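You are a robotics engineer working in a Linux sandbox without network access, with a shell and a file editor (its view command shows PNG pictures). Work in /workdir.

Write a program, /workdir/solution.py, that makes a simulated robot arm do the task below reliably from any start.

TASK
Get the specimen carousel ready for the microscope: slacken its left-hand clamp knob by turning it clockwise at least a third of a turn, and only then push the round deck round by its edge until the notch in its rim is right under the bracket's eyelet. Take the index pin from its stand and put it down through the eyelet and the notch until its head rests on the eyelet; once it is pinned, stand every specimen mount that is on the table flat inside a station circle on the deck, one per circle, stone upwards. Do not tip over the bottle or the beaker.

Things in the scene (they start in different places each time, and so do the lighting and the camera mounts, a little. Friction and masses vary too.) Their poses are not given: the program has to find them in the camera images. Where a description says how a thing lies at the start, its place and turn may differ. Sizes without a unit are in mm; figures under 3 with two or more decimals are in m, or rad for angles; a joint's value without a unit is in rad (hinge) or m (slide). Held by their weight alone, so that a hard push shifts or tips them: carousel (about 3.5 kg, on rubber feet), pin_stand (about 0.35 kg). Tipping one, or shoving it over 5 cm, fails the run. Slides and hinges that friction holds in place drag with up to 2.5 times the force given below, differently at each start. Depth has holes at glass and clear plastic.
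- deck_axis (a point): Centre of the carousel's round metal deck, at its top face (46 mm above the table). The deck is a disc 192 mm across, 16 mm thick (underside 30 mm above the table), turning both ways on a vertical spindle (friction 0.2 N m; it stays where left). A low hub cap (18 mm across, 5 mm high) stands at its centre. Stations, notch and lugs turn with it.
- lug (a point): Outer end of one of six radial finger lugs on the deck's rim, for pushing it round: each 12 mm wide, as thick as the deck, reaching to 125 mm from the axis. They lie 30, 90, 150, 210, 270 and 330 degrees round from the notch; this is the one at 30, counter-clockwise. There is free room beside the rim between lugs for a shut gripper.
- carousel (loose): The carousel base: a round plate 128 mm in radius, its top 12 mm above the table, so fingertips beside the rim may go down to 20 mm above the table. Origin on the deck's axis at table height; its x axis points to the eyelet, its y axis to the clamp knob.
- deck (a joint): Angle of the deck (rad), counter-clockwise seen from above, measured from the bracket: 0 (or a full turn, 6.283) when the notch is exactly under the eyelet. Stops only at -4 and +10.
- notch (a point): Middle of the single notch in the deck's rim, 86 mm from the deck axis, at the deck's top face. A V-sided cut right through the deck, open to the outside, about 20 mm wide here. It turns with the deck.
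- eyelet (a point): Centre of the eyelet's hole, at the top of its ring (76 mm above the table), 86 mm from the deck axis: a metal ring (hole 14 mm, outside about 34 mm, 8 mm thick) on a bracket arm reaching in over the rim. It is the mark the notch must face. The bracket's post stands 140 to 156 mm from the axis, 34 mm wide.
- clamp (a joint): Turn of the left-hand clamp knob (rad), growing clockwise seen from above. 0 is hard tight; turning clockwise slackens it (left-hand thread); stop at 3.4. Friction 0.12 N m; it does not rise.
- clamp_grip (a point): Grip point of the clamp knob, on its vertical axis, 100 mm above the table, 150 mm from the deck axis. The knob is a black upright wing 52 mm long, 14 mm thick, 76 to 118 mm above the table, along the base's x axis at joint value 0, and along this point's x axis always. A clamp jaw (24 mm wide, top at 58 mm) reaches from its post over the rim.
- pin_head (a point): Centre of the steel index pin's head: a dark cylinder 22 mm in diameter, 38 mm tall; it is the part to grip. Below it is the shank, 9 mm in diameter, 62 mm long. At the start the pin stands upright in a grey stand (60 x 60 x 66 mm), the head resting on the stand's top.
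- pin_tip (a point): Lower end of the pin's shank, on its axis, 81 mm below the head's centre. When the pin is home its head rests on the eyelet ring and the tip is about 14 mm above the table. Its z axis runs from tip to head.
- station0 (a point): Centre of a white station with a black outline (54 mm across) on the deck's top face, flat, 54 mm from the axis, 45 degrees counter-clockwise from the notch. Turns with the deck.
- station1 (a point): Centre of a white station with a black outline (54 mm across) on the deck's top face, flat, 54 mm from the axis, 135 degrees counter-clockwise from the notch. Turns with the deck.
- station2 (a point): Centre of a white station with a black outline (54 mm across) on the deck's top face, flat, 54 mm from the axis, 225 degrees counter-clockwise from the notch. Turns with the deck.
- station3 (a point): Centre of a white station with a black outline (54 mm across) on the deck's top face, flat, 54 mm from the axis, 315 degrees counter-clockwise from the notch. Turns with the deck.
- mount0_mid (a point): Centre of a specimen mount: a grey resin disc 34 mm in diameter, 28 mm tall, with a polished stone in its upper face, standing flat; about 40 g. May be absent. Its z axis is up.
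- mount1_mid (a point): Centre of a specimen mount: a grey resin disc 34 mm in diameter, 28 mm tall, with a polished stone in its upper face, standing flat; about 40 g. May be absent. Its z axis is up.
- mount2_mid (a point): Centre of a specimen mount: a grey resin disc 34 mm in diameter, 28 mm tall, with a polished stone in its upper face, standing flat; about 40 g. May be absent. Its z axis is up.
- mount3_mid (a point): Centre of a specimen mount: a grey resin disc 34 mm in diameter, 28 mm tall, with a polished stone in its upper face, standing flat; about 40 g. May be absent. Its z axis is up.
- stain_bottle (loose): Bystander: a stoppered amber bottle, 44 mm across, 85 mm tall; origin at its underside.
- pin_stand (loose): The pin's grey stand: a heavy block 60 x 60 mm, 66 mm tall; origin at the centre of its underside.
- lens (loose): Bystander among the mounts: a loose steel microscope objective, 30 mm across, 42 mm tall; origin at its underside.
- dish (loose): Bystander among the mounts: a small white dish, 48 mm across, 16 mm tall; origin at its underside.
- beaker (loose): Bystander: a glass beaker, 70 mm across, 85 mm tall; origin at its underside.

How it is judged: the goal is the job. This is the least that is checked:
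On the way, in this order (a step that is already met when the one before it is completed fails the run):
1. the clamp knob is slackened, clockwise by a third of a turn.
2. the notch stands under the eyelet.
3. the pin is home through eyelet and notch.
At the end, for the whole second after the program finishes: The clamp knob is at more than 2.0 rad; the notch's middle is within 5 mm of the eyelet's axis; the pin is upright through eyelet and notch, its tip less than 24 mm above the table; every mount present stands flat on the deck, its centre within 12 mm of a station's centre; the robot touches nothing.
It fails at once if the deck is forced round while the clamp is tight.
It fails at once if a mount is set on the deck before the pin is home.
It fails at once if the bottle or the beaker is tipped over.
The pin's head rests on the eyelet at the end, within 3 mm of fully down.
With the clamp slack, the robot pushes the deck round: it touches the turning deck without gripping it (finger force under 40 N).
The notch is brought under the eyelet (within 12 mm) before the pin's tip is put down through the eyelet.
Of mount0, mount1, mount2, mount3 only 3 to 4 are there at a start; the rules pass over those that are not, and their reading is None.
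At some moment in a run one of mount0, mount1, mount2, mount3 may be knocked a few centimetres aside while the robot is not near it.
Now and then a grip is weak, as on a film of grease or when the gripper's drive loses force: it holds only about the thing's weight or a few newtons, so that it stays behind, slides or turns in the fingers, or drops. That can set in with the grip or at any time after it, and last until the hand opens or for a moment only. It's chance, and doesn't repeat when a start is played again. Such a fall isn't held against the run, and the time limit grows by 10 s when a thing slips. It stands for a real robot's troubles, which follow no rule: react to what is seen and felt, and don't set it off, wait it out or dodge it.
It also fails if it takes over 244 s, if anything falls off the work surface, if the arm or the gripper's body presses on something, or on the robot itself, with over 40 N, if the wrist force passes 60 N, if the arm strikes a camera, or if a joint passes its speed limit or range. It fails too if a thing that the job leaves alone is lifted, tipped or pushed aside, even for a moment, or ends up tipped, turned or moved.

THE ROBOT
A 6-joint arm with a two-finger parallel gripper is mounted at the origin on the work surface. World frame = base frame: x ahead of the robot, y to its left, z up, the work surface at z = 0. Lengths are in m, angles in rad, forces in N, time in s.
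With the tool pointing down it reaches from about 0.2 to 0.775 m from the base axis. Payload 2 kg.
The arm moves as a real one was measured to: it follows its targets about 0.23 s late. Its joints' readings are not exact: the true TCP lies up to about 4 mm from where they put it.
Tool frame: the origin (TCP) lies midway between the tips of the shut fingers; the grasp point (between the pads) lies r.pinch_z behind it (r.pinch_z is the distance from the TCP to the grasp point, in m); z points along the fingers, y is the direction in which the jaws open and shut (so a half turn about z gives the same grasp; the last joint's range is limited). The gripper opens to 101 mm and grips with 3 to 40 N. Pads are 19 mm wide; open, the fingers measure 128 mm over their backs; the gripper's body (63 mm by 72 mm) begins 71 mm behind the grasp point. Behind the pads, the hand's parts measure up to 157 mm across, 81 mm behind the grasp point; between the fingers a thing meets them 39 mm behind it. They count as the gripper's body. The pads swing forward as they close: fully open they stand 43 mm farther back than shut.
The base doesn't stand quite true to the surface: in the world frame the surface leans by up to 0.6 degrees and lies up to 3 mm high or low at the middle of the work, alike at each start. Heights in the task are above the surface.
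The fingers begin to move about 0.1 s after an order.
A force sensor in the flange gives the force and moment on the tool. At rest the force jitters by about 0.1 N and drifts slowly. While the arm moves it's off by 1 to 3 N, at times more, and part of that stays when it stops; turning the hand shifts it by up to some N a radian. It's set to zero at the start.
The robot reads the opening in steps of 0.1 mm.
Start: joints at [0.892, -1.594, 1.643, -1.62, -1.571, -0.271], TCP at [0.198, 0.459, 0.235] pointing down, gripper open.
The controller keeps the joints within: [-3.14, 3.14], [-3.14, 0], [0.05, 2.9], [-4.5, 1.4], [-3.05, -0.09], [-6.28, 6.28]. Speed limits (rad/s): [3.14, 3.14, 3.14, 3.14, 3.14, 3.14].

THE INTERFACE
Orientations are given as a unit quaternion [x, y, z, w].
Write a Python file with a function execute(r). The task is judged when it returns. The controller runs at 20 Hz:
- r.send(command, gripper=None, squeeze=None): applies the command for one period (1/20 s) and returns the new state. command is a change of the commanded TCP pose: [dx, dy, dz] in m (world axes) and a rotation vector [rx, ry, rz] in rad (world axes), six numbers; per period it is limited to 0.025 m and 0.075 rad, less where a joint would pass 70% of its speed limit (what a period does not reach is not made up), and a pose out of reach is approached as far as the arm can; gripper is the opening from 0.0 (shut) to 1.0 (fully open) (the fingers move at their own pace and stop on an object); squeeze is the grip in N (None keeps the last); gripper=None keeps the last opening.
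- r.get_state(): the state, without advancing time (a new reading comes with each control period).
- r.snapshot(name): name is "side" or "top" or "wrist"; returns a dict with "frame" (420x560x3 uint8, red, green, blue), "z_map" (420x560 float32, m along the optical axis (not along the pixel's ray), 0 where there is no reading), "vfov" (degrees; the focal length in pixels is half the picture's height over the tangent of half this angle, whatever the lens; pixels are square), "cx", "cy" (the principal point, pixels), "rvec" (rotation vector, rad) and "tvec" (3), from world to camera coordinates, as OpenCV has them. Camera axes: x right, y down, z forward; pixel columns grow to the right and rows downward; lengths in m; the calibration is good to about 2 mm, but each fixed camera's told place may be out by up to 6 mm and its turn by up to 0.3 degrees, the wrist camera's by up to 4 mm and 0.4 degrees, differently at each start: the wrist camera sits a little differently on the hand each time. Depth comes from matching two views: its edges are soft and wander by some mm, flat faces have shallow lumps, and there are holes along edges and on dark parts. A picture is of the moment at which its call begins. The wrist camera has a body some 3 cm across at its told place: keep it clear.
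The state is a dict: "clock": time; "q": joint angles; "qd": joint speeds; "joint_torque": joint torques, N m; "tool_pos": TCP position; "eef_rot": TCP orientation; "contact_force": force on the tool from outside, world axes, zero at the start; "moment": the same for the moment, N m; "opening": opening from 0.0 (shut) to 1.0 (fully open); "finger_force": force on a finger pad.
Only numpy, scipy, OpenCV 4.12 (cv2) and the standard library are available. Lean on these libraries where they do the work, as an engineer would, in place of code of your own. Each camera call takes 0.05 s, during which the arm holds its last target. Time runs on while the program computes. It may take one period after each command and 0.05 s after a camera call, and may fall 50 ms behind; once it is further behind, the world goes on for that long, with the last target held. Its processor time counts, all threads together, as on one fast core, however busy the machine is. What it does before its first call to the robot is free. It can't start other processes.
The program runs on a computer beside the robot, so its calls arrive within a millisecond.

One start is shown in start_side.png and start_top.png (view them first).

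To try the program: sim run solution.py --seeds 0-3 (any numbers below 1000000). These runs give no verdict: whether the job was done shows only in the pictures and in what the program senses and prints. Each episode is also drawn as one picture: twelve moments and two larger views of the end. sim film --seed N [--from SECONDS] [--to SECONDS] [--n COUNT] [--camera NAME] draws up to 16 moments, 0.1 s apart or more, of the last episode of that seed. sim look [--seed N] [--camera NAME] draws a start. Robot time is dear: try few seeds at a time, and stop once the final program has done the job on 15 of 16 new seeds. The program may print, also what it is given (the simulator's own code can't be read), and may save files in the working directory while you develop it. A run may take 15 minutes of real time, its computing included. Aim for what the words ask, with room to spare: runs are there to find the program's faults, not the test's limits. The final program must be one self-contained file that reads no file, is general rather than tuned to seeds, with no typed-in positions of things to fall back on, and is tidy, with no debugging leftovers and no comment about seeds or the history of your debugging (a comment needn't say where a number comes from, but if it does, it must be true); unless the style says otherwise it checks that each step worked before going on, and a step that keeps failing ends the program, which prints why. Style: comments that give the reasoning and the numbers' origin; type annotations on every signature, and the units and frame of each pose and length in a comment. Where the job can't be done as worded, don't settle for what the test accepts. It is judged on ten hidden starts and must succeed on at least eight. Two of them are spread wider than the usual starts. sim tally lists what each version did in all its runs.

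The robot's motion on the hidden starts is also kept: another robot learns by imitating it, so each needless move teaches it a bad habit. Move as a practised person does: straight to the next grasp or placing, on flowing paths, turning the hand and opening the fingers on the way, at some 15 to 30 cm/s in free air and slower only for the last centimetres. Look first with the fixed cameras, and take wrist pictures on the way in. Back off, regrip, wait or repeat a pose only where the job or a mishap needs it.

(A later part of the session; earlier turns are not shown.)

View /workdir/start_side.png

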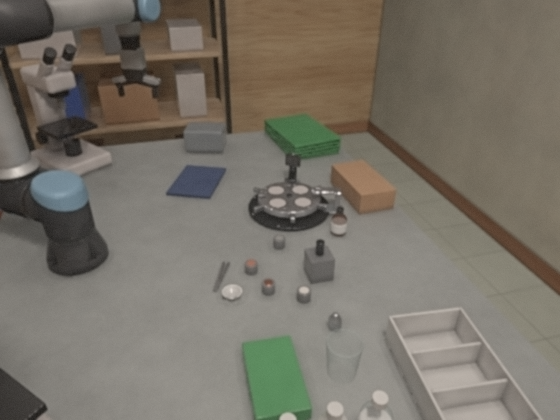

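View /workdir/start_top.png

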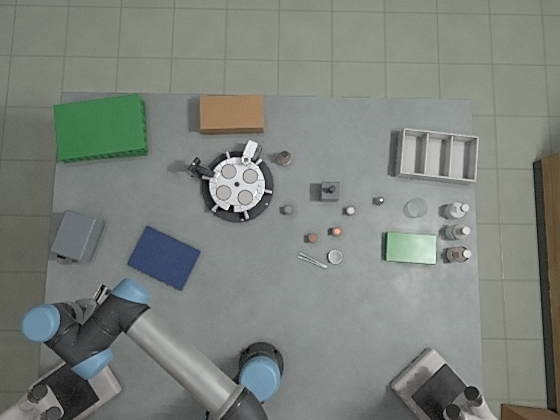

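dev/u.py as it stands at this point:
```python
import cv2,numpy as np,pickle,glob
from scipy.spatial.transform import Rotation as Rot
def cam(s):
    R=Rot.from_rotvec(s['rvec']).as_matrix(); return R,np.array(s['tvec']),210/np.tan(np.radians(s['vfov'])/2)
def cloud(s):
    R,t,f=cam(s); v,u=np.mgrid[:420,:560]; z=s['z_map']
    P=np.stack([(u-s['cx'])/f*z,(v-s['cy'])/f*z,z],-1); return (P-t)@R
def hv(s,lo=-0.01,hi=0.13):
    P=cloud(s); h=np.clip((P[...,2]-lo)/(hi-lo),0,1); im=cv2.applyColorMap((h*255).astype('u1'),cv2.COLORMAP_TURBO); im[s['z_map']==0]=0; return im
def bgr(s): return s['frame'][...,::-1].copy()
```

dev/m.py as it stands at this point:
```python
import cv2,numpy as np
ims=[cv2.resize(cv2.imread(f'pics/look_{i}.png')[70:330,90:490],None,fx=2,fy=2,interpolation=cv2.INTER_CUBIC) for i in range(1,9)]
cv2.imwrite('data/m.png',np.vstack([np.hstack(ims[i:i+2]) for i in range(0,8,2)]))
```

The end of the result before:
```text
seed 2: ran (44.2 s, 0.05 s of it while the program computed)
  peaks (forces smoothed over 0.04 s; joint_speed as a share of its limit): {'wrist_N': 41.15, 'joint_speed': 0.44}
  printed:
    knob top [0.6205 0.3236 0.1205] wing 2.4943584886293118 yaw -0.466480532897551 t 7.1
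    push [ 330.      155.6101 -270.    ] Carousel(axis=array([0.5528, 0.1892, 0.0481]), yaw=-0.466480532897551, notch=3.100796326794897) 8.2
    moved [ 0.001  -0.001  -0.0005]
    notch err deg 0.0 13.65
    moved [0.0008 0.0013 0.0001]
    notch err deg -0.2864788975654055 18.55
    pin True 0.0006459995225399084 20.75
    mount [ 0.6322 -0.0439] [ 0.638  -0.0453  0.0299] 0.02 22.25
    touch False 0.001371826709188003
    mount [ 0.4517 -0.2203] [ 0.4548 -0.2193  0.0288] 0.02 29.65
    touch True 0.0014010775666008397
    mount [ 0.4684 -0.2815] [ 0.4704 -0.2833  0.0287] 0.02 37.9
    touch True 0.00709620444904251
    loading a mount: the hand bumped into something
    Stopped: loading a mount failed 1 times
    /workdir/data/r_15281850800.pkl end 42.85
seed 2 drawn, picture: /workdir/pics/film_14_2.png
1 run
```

View /workdir/pics/film_14_2.png

```bash
cd /workdir; cat > dev/log.py <<'E'
import sys; sys.path.insert(0,'dev')
from u import *
np.set_printoptions(precision=1,suppress=True,linewidth=200)
D,L=pickle.load(open(glob.glob('data/r_*%s*.pkl'%sys.argv[1])[0],'rb'))
p=np.array([0.19828476,0.4589951,0.23499387]); rng=[tuple(map(float,a.split('-'))) for a in sys.argv[2:]]
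for c,g,s in L:
    p=p+c[:3]; R=Rot.from_quat(s['eef_rot']).as_matrix()
    if any(a<=s['clock']<=b for a,b in rng): print('%.2f'%s['clock'],p*1e3,s['tool_pos']*1e3,'yaw %.2f'%np.arctan2(R[1,0],R[0,0]),'F',s['contact_force'],'Mz %.2f w %.1f/%.0f ff %.1f'%(s['moment'][2],s['opening']*101,g*101,s['finger_force']))
E
cat > dev/shots.py <<'E'
import sys; sys.path.insert(0,'dev')
from u import *
D,L=pickle.load(open(glob.glob('data/r_*%s*.pkl'%sys.argv[1])[0],'rb'))
a,b=map(float,sys.argv[2].split('-')) if len(sys.argv)>2 else (0,999)
ims=[]
for s in D:
    if s['name']=='wrist' and a<=s['state']['clock']<=b:
        for im in ([bgr(s),hv(s,-.01,float(sys.argv[3]))] if len(sys.argv)>3 else [bgr(s)]):
            cv2.putText(im,'%.2f'%s['state']['clock'],(5,18),0,.6,(0,255,255),2); ims.append(im)
ims=ims[:16]; n=4 if len(sys.argv)>3 or len(ims)>12 else 3
while len(ims)%n: ims.append(ims[0]*0)
cv2.imwrite('data/m.png',np.vstack([np.hstack(ims[i:i+n]) for i in range(0,len(ims),n)]))
E
python3 dev/log.py 15281850800 3-7 20.3-21.2 40.5-43 ; python3 dev/shots.py 15281850800
```

View /workdir/data/m.png

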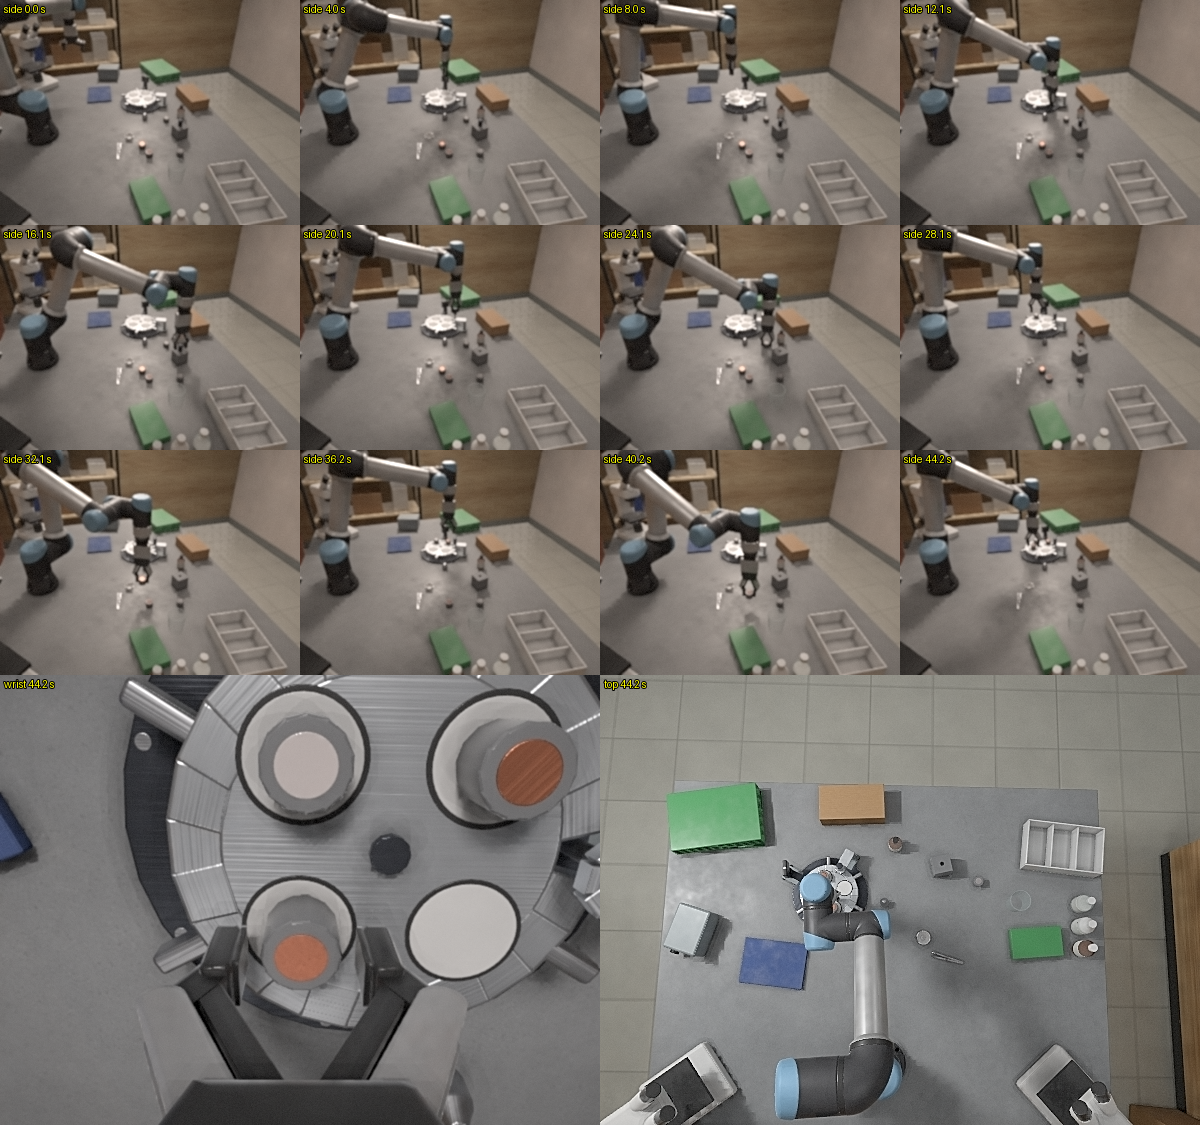

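```text
3.00 [620.5 323.6 105.9] [620.7 323.7 122.3] yaw -0.64 F [-1.5 -0.9  0.8] Mz -0.02 w 39.9/40 ff 0.0
3.05 [620.5 323.6 102.1] [620.7 323.7 118.7] yaw -0.65 F [-1.9 -1.5  0.7] Mz -0.03 w 39.9/40 ff 0.0
3.10 [620.5 323.6  98.6] [620.7 323.7 115. ] yaw -0.65 F [-1.7 -0.2 -0.2] Mz -0.02 w 39.9/40 ff 0.0
3.15 [620.5 323.6  95.9] [620.7 323.7 111.3] yaw -0.65 F [-1.  -0.8  0.9] Mz -0.02 w 39.9/40 ff 0.0
3.20 [620.5 323.6  94. ] [620.6 323.7 107.6] yaw -0.65 F [-2.3 -0.9  0.6] Mz -0.02 w 39.9/40 ff 0.0
3.25 [620.5 323.6  92.9] [620.6 323.7 104.2] yaw -0.65 F [-2.2 -0.9  0.3] Mz -0.02 w 39.9/40 ff 0.0
3.30 [620.5 323.6  92.5] [620.6 323.6 101.2] yaw -0.65 F [-1.5 -1.3  0.3] Mz -0.01 w 39.9/40 ff 0.0
3.35 [620.5 323.6  92.5] [620.5 323.6  98.7] yaw -0.65 F [-1.2 -1.2  0.7] Mz -0.01 w 39.9/40 ff 0.0
3.40 [620.5 323.6  92.5] [620.6 323.6  96.8] yaw -0.65 F [-1.7 -0.6  0.2] Mz -0.01 w 39.9/40 ff 0.0
3.45 [620.5 323.6  92.5] [620.5 323.6  95.3] yaw -0.65 F [-2.2 -0.4  0.1] Mz -0.02 w 39.9/40 ff 0.0
3.50 [620.5 323.6  92.5] [620.5 323.6  94.4] yaw -0.65 F [-1.9 -0.7  0.5] Mz -0.00 w 39.9/0 ff 0.0
3.55 [620.5 323.6  92.5] [620.5 323.6  93.7] yaw -0.65 F [-1.6 -0.8  0.5] Mz -0.02 w 39.9/0 ff 0.0
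3.60 [620.5 323.6  92.5] [620.5 323.6  93.3] yaw -0.65 F [-1.8 -0.7  0.6] Mz -0.02 w 35.0/0 ff 0.0
3.65 [620.5 323.6  92.5] [620.5 323.6  93. ] yaw -0.65 F [-1.8 -1.   0.2] Mz -0.01 w 28.6/0 ff 0.0
3.70 [620.5 323.6  92.5] [620.5 323.6  92.8] yaw -0.65 F [-1.9 -0.8  0.6] Mz -0.01 w 22.2/0 ff 0.0
3.75 [620.5 323.6  92.5] [620.5 323.6  92.7] yaw -0.65 F [-2.  -0.6  0.7] Mz -0.01 w 15.9/0 ff 0.0
3.80 [620.5 323.6  92.5] [620.4 323.3  92.9] yaw -0.65 F [-7.5 -4.8  6.9] Mz 0.00 w 13.0/0 ff 33.0
3.85 [620.5 323.6  92.5] [620.3 323.3  92.9] yaw -0.65 F [-7.4 -4.6  7.5] Mz 0.00 w 13.0/0 ff 33.1
3.90 [620.5 323.6  92.5] [620.4 323.3  92.9] yaw -0.65 F [-7.5 -4.8  7.4] Mz 0.01 w 13.0/0 ff 33.1
3.95 [620.5 323.6  92.5] [620.4 323.3  92.9] yaw -0.65 F [-7.5 -4.6  7.7] Mz -0.00 w 13.0/0 ff 33.1
4.00 [620.5 323.6  92.5] [620.4 323.3  92.9] yaw -0.65 F [-7.5 -4.6  7.7] Mz -0.00 w 13.0/0 ff 33.2
4.05 [620.5 323.6  92.5] [620.4 323.3  92.9] yaw -0.65 F [-7.3 -5.   7.7] Mz 0.04 w 13.0/0 ff 33.2
4.10 [620.5 323.6  92.5] [620.3 323.3  92.9] yaw -0.65 F [-7.4 -5.1  7.6] Mz 0.13 w 13.0/0 ff 33.2
4.15 [620.5 323.6  92.5] [620.3 323.3  92.9] yaw -0.66 F [-8.  -4.7  7.8] Mz 0.15 w 13.0/0 ff 33.2
4.20 [620.5 323.6  92.5] [620.3 323.3  92.9] yaw -0.67 F [-8.  -4.7  7.9] Mz 0.15 w 13.0/0 ff 33.2
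4.25 [620.5 323.6  92.5] [620.3 323.3  92.9] yaw -0.69 F [-7.4 -4.6  7.5] Mz 0.16 w 13.0/0 ff 33.2
4.30 [620.5 323.6  92.5] [620.3 323.3  92.9] yaw -0.72 F [-7.1 -4.8  7.3] Mz 0.16 w 13.0/0 ff 33.2
4.35 [620.5 323.6  92.5] [620.3 323.3  92.9] yaw -0.76 F [-8.3 -4.8  7.1] Mz 0.17 w 13.0/0 ff 33.2
4.40 [620.5 323.6  92.5] [620.3 323.2  92.9] yaw -0.80 F [-8.7 -5.   7.2] Mz 0.16 w 13.0/0 ff 33.2
4.45 [620.5 323.6  92.5] [620.3 323.2  92.9] yaw -0.85 F [-8.2 -4.2  7.6] Mz 0.16 w 13.0/0 ff 33.2
4.50 [620.4 323.6  92.5] [620.3 323.2  92.9] yaw -0.90 F [-9.8 -3.9  9.1] Mz 0.15 w 13.0/0 ff 33.2
4.55 [620.4 323.6  92.5] [620.2 323.2  92.9] yaw -0.96 F [-8.7 -4.9  7.5] Mz 0.17 w 13.0/0 ff 33.2
4.60 [620.4 323.5  92.5] [620.2 323.2  92.9] yaw -1.01 F [-8.6 -5.5  8.4] Mz 0.16 w 13.0/0 ff 33.3
4.65 [620.4 323.5  92.5] [620.2 323.2  92.9] yaw -1.07 F [-8.9 -6.2  8.7] Mz 0.17 w 13.0/0 ff 33.3
4.70 [620.4 323.5  92.5] [620.2 323.1  92.9] yaw -1.13 F [-9.3 -6.2  9.2] Mz 0.17 w 13.0/0 ff 33.3
4.75 [620.3 323.5  92.5] [620.1 323.1  92.9] yaw -1.19 F [-9.  -5.4  8.2] Mz 0.17 w 13.0/0 ff 33.3
4.80 [620.3 323.5  92.5] [620.1 323.1  92.9] yaw -1.25 F [-9.1 -4.8  7.8] Mz 0.18 w 13.0/0 ff 33.3
4.85 [620.3 323.5  92.5] [620.1 323.1  92.9] yaw -1.31 F [-9.5 -4.6  7.5] Mz 0.18 w 13.0/0 ff 33.3
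4.90 [620.3 323.5  92.5] [620.1 323.1  92.9] yaw -1.37 F [-10.1  -5.6   8. ] Mz 0.18 w 13.0/0 ff 33.3
4.95 [620.3 323.4  92.5] [620.  323.1  92.9] yaw -1.43 F [-10.2  -5.2   7.6] Mz 0.19 w 13.0/0 ff 33.3
5.00 [620.2 323.4  92.5] [620.  323.   92.9] yaw -1.49 F [-10.9  -5.5   6.1] Mz 0.16 w 13.0/0 ff 33.4
5.05 [620.2 323.4  92.5] [620.  323.   92.9] yaw -1.55 F [-11.3  -5.1   7.9] Mz 0.18 w 13.0/0 ff 33.4
5.10 [620.2 323.4  92.5] [619.9 323.   92.9] yaw -1.61 F [-9.3 -6.   6.9] Mz 0.18 w 13.0/0 ff 33.4
5.15 [620.1 323.4  92.5] [619.9 323.   92.9] yaw -1.67 F [-11.2  -5.8   7.9] Mz 0.19 w 13.0/0 ff 33.4
5.20 [620.1 323.3  92.5] [619.8 323.   92.9] yaw -1.73 F [-10.2  -4.6   6.9] Mz 0.18 w 13.0/0 ff 33.4
5.25 [620.1 323.3  92.5] [619.8 323.   92.9] yaw -1.79 F [-9.8 -3.9  8.5] Mz 0.19 w 13.0/0 ff 33.4
5.30 [620.  323.3  92.5] [619.8 323.   92.9] yaw -1.85 F [-10.8  -3.8   7.2] Mz 0.19 w 13.0/0 ff 33.4
5.35 [620.  323.3  92.5] [619.7 323.   92.9] yaw -1.91 F [-10.6  -3.7   7.8] Mz 0.18 w 13.0/0 ff 33.4
5.40 [620.  323.3  92.5] [619.7 323.1  92.9] yaw -1.97 F [-11.   -2.5   8.2] Mz 0.19 w 13.0/0 ff 33.4
5.45 [620.  323.3  92.5] [619.7 323.1  92.9] yaw -2.03 F [-10.7  -4.1   7.9] Mz 0.18 w 13.0/0 ff 33.4
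5.50 [619.9 323.3  92.5] [619.6 323.1  92.9] yaw -2.08 F [-12.   -3.5   7.9] Mz 0.18 w 13.0/0 ff 33.4
5.55 [619.9 323.3  92.5] [619.6 323.1  92.9] yaw -2.14 F [-11.3  -3.    8.3] Mz 0.19 w 13.0/0 ff 33.4
5.60 [619.9 323.2  92.5] [619.6 323.1  92.9] yaw -2.20 F [-10.7  -1.6   8.5] Mz 0.19 w 13.0/0 ff 33.4
5.65 [619.8 323.2  92.5] [619.5 323.1  92.9] yaw -2.26 F [-10.6  -2.    7.4] Mz 0.18 w 13.0/0 ff 33.4
5.70 [619.8 323.2  92.5] [619.5 323.1  92.9] yaw -2.32 F [-9.5 -2.3  8.2] Mz 0.19 w 13.0/0 ff 33.4
5.75 [619.8 323.2  92.5] [619.5 323.2  92.9] yaw -2.38 F [-9.5 -2.7  7.9] Mz 0.19 w 13.0/0 ff 33.4
5.80 [619.8 323.2  92.5] [619.4 323.2  92.9] yaw -2.44 F [-9.5 -1.8  7.6] Mz 0.19 w 13.0/0 ff 33.4
5.85 [619.8 323.2  92.5] [619.4 323.2  92.9] yaw -2.50 F [-10.4  -2.5   7.9] Mz 0.20 w 13.0/0 ff 33.4
5.90 [619.7 323.2  92.5] [619.4 323.2  92.9] yaw -2.56 F [-9.3 -2.2  7.9] Mz 0.18 w 13.0/0 ff 33.4
5.95 [619.7 323.2  92.5] [619.4 323.3  92.9] yaw -2.62 F [-10.1  -1.1   6.9] Mz 0.19 w 13.0/0 ff 33.4
6.00 [619.7 323.2  92.5] [619.3 323.3  92.9] yaw -2.68 F [-9.6 -1.1  7.2] Mz 0.19 w 13.0/0 ff 33.4
6.05 [619.7 323.2  92.5] [619.3 323.3  92.9] yaw -2.74 F [-10.7   0.    8.7] Mz 0.19 w 13.0/0 ff 33.3
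6.10 [619.7 323.2  92.5] [619.3 323.4  92.9] yaw -2.80 F [-9.6  0.1  6.9] Mz 0.18 w 13.0/0 ff 33.3
6.15 [619.7 323.2  92.5] [619.3 323.4  92.9] yaw -2.86 F [-9.1  1.2  7. ] Mz 0.18 w 13.0/0 ff 33.3
6.20 [619.6 323.2  92.5] [619.3 323.4  92.9] yaw -2.91 F [-8.1  0.9  6.6] Mz 0.18 w 13.0/0 ff 33.3
6.25 [619.6 323.2  92.5] [619.3 323.4  92.9] yaw -2.96 F [-8.6 -0.5  7.1] Mz 0.17 w 13.0/0 ff 33.3
6.30 [619.6 323.2  92.5] [619.3 323.5  92.9] yaw -3.00 F [-7.4  0.3  6.5] Mz 0.17 w 13.0/0 ff 33.3
6.35 [619.6 323.2  92.5] [619.3 323.5  92.9] yaw -3.03 F [-8.4  2.1  6.9] Mz 0.17 w 13.0/0 ff 33.2
6.40 [619.6 323.2  92.5] [619.3 323.5  92.9] yaw -3.05 F [-8.7  0.6  6.5] Mz 0.17 w 13.0/0 ff 33.2
6.45 [619.6 323.2  92.5] [619.3 323.5  92.9] yaw -3.06 F [-7.9  1.   7.3] Mz 0.18 w 13.0/0 ff 33.2
6.50 [619.6 323.2  92.5] [619.3 323.5  92.9] yaw -3.08 F [-8.4  0.6  6.4] Mz 0.17 w 13.0/0 ff 33.2
6.55 [619.6 323.2  92.5] [619.3 323.5  92.9] yaw -3.08 F [-7.7  1.   6.5] Mz 0.17 w 13.0/34 ff 33.2
6.60 [619.6 323.2  92.5] [619.3 323.5  92.9] yaw -3.09 F [-8.6  0.5  6.4] Mz 0.18 w 13.0/34 ff 33.2
6.65 [619.6 323.2  92.5] [619.4 323.3  92.6] yaw -3.09 F [-1.   1.3 -0.4] Mz 0.02 w 18.1/34 ff 0.0
6.70 [619.6 323.2  92.6] [619.6 323.3  92.5] yaw -3.09 F [-0.8  1.6 -0. ] Mz 0.01 w 24.4/34 ff 0.0
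6.75 [619.6 323.2  93.8] [619.6 323.2  92.5] yaw -3.09 F [-0.8  1.8  0.1] Mz 0.03 w 30.7/34 ff 0.0
6.80 [619.6 323.2  96.9] [619.6 323.2  92.6] yaw -3.10 F [-0.5  1.8 -0.3] Mz 0.02 w 33.9/34 ff 0.0
6.85 [619.6 323.2 102.4] [619.6 323.2  92.9] yaw -3.10 F [-0.6  1.5  0.1] Mz 0.01 w 34.0/34 ff 0.0
6.90 [619.6 323.2 110. ] [619.5 323.2  94. ] yaw -3.10 F [-1.1  1.6 -0.3] Mz 0.02 w 34.0/34 ff 0.0
6.95 [619.6 323.2 119.1] [619.5 323.2  96.2] yaw -3.10 F [-0.8  1.8 -0.8] Mz 0.01 w 34.0/34 ff 0.0
7.00 [619.6 323.2 128.8] [619.5 323.2  99.9] yaw -3.10 F [-0.1  1.5 -0.9] Mz 0.01 w 34.0/34 ff 0.0
20.30 [631.4 150.7  91.3] [631.4 150.7 102.8] yaw 1.56 F [ 0.2 -0.1 -0.6] Mz 0.01 w 21.1/0 ff 17.6
20.35 [631.4 150.7  90.5] [631.4 150.7  99.6] yaw 1.56 F [ 0.4 -0.4 -0.8] Mz 0.01 w 21.1/0 ff 17.6
20.40 [631.4 150.7  89.6] [631.3 150.7  97. ] yaw 1.56 F [ 0.9  0.5 -0.7] Mz 0.01 w 21.1/0 ff 17.6
20.45 [631.4 150.7  88.7] [631.3 150.7  94.9] yaw 1.56 F [ 0.2  0.3 -0.2] Mz 0.00 w 21.1/0 ff 17.6
20.50 [631.4 150.7  87.8] [631.4 150.7  93.3] yaw 1.56 F [ 0.1  0.9 -0.7] Mz 0.00 w 21.1/0 ff 17.6
20.55 [631.4 150.7  87. ] [631.3 150.7  91.8] yaw 1.56 F [ 0.2  0.2 -0.8] Mz 0.00 w 21.1/0 ff 17.6
20.60 [631.4 150.7  86.4] [631.3 150.7  90.6] yaw 1.56 F [ 0.4  0.8 -0.6] Mz 0.01 w 21.1/0 ff 17.6
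20.65 [631.4 150.7  86. ] [631.3 150.7  89.5] yaw 1.56 F [ 0.1  0.8 -0.4] Mz 0.01 w 21.1/0 ff 17.6
20.70 [631.4 150.7  85.7] [631.3 150.7  88.5] yaw 1.56 F [-0.5  0.8  4.3] Mz 0.00 w 21.1/0 ff 18.3
20.75 [631.3 150.7  88.5] [631.6 150.7  88.3] yaw 1.56 F [-2.6  0.4 11.9] Mz -0.00 w 21.1/0 ff 18.8
20.80 [631.3 150.7  88.5] [631.8 150.7  88.3] yaw 1.56 F [-2.7 -0.1 12.6] Mz 0.01 w 21.1/42 ff 18.9
20.85 [631.3 150.7  88.5] [631.8 150.7  88.3] yaw 1.56 F [-1.4  0.   8.4] Mz 0.01 w 21.1/42 ff 18.5
20.90 [631.3 150.7  88.5] [631.5 150.7  88. ] yaw 1.56 F [-0.4 -0.3  0.4] Mz 0.01 w 26.2/42 ff 0.0
20.95 [631.3 150.7  88.6] [631.3 150.7  88. ] yaw 1.56 F [0.2 0.2 0.4] Mz 0.02 w 32.5/42 ff 0.0
21.00 [631.3 150.7  89.8] [631.3 150.7  88.1] yaw 1.56 F [0.2 0.5 0.6] Mz 0.01 w 38.8/42 ff 0.0
21.05 [631.3 150.7  92.7] [631.3 150.7  88.3] yaw 1.56 F [0.2 0.9 0.5] Mz 0.01 w 41.9/42 ff 0.0
21.10 [631.3 150.7  97.8] [631.3 150.7  88.8] yaw 1.56 F [ 0.5  0.9 -0.1] Mz 0.01 w 42.0/42 ff 0.0
21.15 [631.3 150.7 104.9] [631.2 150.7  89.9] yaw 1.56 F [-0.4  0.1 -0.5] Mz 0.01 w 42.0/42 ff 0.0
21.20 [631.3 150.6 113.5] [631.2 150.7  92. ] yaw 1.56 F [-0.8  0.6 -0.7] Mz 0.01 w 42.0/42 ff 0.0
40.50 [ 478.9 -166.1   84.6] [ 475.7 -224.4   81.6] yaw 1.12 F [-1.7  0.1 -1.3] Mz -0.02 w 32.5/0 ff 24.8
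40.55 [ 479.9 -152.2   84.6] [ 476.7 -211.6   82.7] yaw 1.12 F [-0.1 -0.2 -0.3] Mz -0.01 w 32.5/0 ff 24.8
40.60 [ 480.9 -138.4   84.6] [ 477.7 -198.4   83.4] yaw 1.12 F [ 0.5 -1.5 -1. ] Mz -0.01 w 32.5/0 ff 24.8
40.65 [ 481.9 -124.5   84.6] [ 478.7 -185.    83.9] yaw 1.12 F [ 0.6  0.5 -0.5] Mz 0.01 w 32.5/0 ff 24.8
40.70 [ 482.8 -110.7   84.6] [ 479.7 -171.4   84.2] yaw 1.12 F [ 0.3  0.1 -0.3] Mz -0.02 w 32.5/0 ff 24.8
40.75 [483.8 -96.8  84.6] [ 480.7 -157.8   84.4] yaw 1.12 F [0.  0.1 1.8] Mz -0.02 w 32.5/0 ff 24.8
40.80 [484.8 -83.   84.6] [ 481.8 -144.    84.5] yaw 1.12 F [0.6 0.4 0.6] Mz -0.01 w 32.5/0 ff 24.8
40.85 [485.8 -69.1  84.6] [ 482.8 -130.3   84.5] yaw 1.12 F [ 1.1 -1.2  0.2] Mz 0.01 w 32.5/0 ff 24.8
40.90 [486.8 -55.3  84.6] [ 483.8 -116.5   84.6] yaw 1.12 F [ 1.5 -0.3 -1.1] Mz 0.00 w 32.5/0 ff 24.8
40.95 [487.8 -41.4  84.6] [ 484.8 -102.7   84.6] yaw 1.12 F [ 0.7 -0.3 -0.7] Mz -0.03 w 32.5/0 ff 24.8
41.00 [488.8 -27.6  84.6] [485.8 -88.9  84.6] yaw 1.12 F [0.8 0.  1.1] Mz -0.01 w 32.5/0 ff 24.8
41.05 [489.8 -13.8  84.6] [486.8 -75.1  84.6] yaw 1.12 F [-1.1 -1.2 -1.1] Mz -0.00 w 32.5/0 ff 24.8
41.10 [490.8   0.1  84.6] [487.8 -61.3  84.6] yaw 1.12 F [-1.1  0.3 -1.5] Mz -0.01 w 32.5/0 ff 24.8
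41.15 [491.8  13.9  84.6] [488.8 -47.5  84.6] yaw 1.12 F [-0.3  0.7 -0.8] Mz -0.01 w 32.5/0 ff 24.8
41.20 [492.8  27.8  84.6] [489.8 -33.7  84.6] yaw 1.12 F [-0.7 -0.5  1. ] Mz -0.00 w 32.5/0 ff 24.8
41.25 [493.8  41.6  84.6] [490.8 -19.9  84.6] yaw 1.12 F [-0.1 -1.6  0.8] Mz 0.01 w 32.5/0 ff 24.8
41.30 [494.8  55.5  84.6] [491.7  -6.1  84.6] yaw 1.12 F [-0.8 -0.8  0.1] Mz 0.00 w 32.5/0 ff 24.8
41.35 [495.8  69.3  84.6] [492.7   7.7  84.6] yaw 1.12 F [ 0.5  0.2 -0.2] Mz -0.02 w 32.5/0 ff 24.8
41.40 [496.8  83.2  84.6] [493.7  21.5  84.6] yaw 1.12 F [-1.4  0.6 -0.3] Mz -0.01 w 32.5/0 ff 24.8
41.45 [497.8  97.   84.6] [494.7  35.3  84.6] yaw 1.12 F [-0.2 -0.6 -1.7] Mz -0.02 w 32.5/0 ff 24.8
41.50 [498.8 110.8  84.4] [495.7  49.1  84.6] yaw 1.12 F [ 0.1 -0.8 -0.7] Mz -0.01 w 32.5/0 ff 24.8
41.55 [499.8 124.7  82.4] [496.7  62.9  84.6] yaw 1.12 F [ 0.8 -4.   0.8] Mz -0.01 w 32.5/0 ff 24.8
41.60 [500.7 138.3  78.6] [497.8  76.7  84.5] yaw 1.12 F [ 0.4 -0.7  0.5] Mz -0.01 w 32.5/0 ff 24.8
41.65 [501.6 150.6  74.9] [498.8  90.5  83.9] yaw 1.12 F [ 0.7 -0.9  0.2] Mz -0.01 w 32.5/0 ff 24.8
41.70 [502.3 160.4  72.9] [499.8 104.2  82.6] yaw 1.12 F [ 0.9 -0.4  0.1] Mz -0.01 w 32.5/0 ff 24.8
41.75 [502.8 167.2  72.6] [500.7 117.5  80.7] yaw 1.12 F [-0.5  1.1 -0.7] Mz -0.00 w 32.5/0 ff 24.8
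41.80 [503.1 171.1  72.6] [501.4 129.8  78.7] yaw 1.12 F [-0.9  0.8 -2.3] Mz -0.00 w 32.5/0 ff 24.8
41.85 [503.2 172.6  72.6] [502.  140.7  76.9] yaw 1.12 F [-0.9  0.7 -1.9] Mz -0.01 w 32.5/0 ff 24.8
41.90 [503.2 172.7  72.6] [502.4 149.8  75.5] yaw 1.12 F [-0.3  0.9 -0.2] Mz -0.01 w 32.5/0 ff 24.8
41.95 [503.2 172.7  72.6] [502.7 156.8  74.6] yaw 1.12 F [ 0.5  0.9 -0.5] Mz -0.00 w 32.5/0 ff 24.8
42.05 [503.2 172.7  72.6] [503.  165.5  73.5] yaw 1.12 F [-0.3  0.3 -0.3] Mz -0.01 w 32.5/0 ff 24.8
42.10 [503.2 172.7  72.3] [503.  168.   73.2] yaw 1.12 F [-0.7  0.4 -0.3] Mz -0.00 w 32.5/0 ff 24.8
42.15 [503.2 172.7  71.6] [503.1 169.6  72.9] yaw 1.12 F [-0.  -0.5 -0.8] Mz -0.01 w 32.5/0 ff 24.8
42.20 [503.2 172.7  70.4] [503.1 170.7  72.7] yaw 1.12 F [ 0.4 -0.5 -0.4] Mz -0.01 w 32.5/0 ff 24.8
42.25 [503.2 172.7  68.7] [503.2 171.4  72.4] yaw 1.12 F [ 0.2 -0.8 -0.2] Mz -0.01 w 32.5/0 ff 24.8
42.30 [503.2 172.7  66.5] [503.2 171.9  71.8] yaw 1.12 F [-0.1 -0.6  0.7] Mz -0.00 w 32.5/0 ff 24.8
42.35 [503.2 172.7  64.1] [503.2 172.2  71. ] yaw 1.12 F [ 0.2 -0.9  0.2] Mz -0.01 w 32.5/0 ff 24.8
42.40 [503.2 172.7  61.6] [503.2 172.4  69.7] yaw 1.12 F [ 0.3 -0.8  0.3] Mz 0.01 w 32.5/0 ff 24.8
42.45 [503.2 172.7  59.2] [503.2 172.5  68.2] yaw 1.12 F [ 0.1 -0.3  0.6] Mz -0.00 w 32.5/0 ff 24.8
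42.50 [503.2 172.7  57. ] [503.2 172.6  66.4] yaw 1.12 F [ 0.4 -0.5 -0. ] Mz 0.01 w 32.5/0 ff 24.8
42.55 [503.2 172.7  55.3] [503.2 172.6  64.3] yaw 1.12 F [ 0.1 -0.5  0.4] Mz -0.01 w 32.5/0 ff 24.8
42.60 [503.2 172.7  54.1] [503.2 172.7  62.3] yaw 1.12 F [ 0.3 -0.4 -0.3] Mz -0.01 w 32.5/0 ff 24.8
42.65 [503.2 172.7  53.4] [503.2 172.7  60.3] yaw 1.12 F [-5.9 -3.4 19.7] Mz -0.02 w 32.5/0 ff 27.0
42.70 [503.2 172.7  60.3] [504.  172.7  59.7] yaw 1.12 F [-11.6  -2.7  39.9] Mz -0.01 w 32.7/0 ff 26.0
42.80 [503.2 172.7  60.3] [504.5 172.8  59.8] yaw 1.12 F [-7.3 -0.9 29.6] Mz -0.01 w 32.7/46 ff 23.4
42.85 [504.5 172.8  59.8] [504.4 172.8  60. ] yaw 1.12 F [-2.8 -0.7 18.4] Mz -0.02 w 32.7/46 ff 22.5
```

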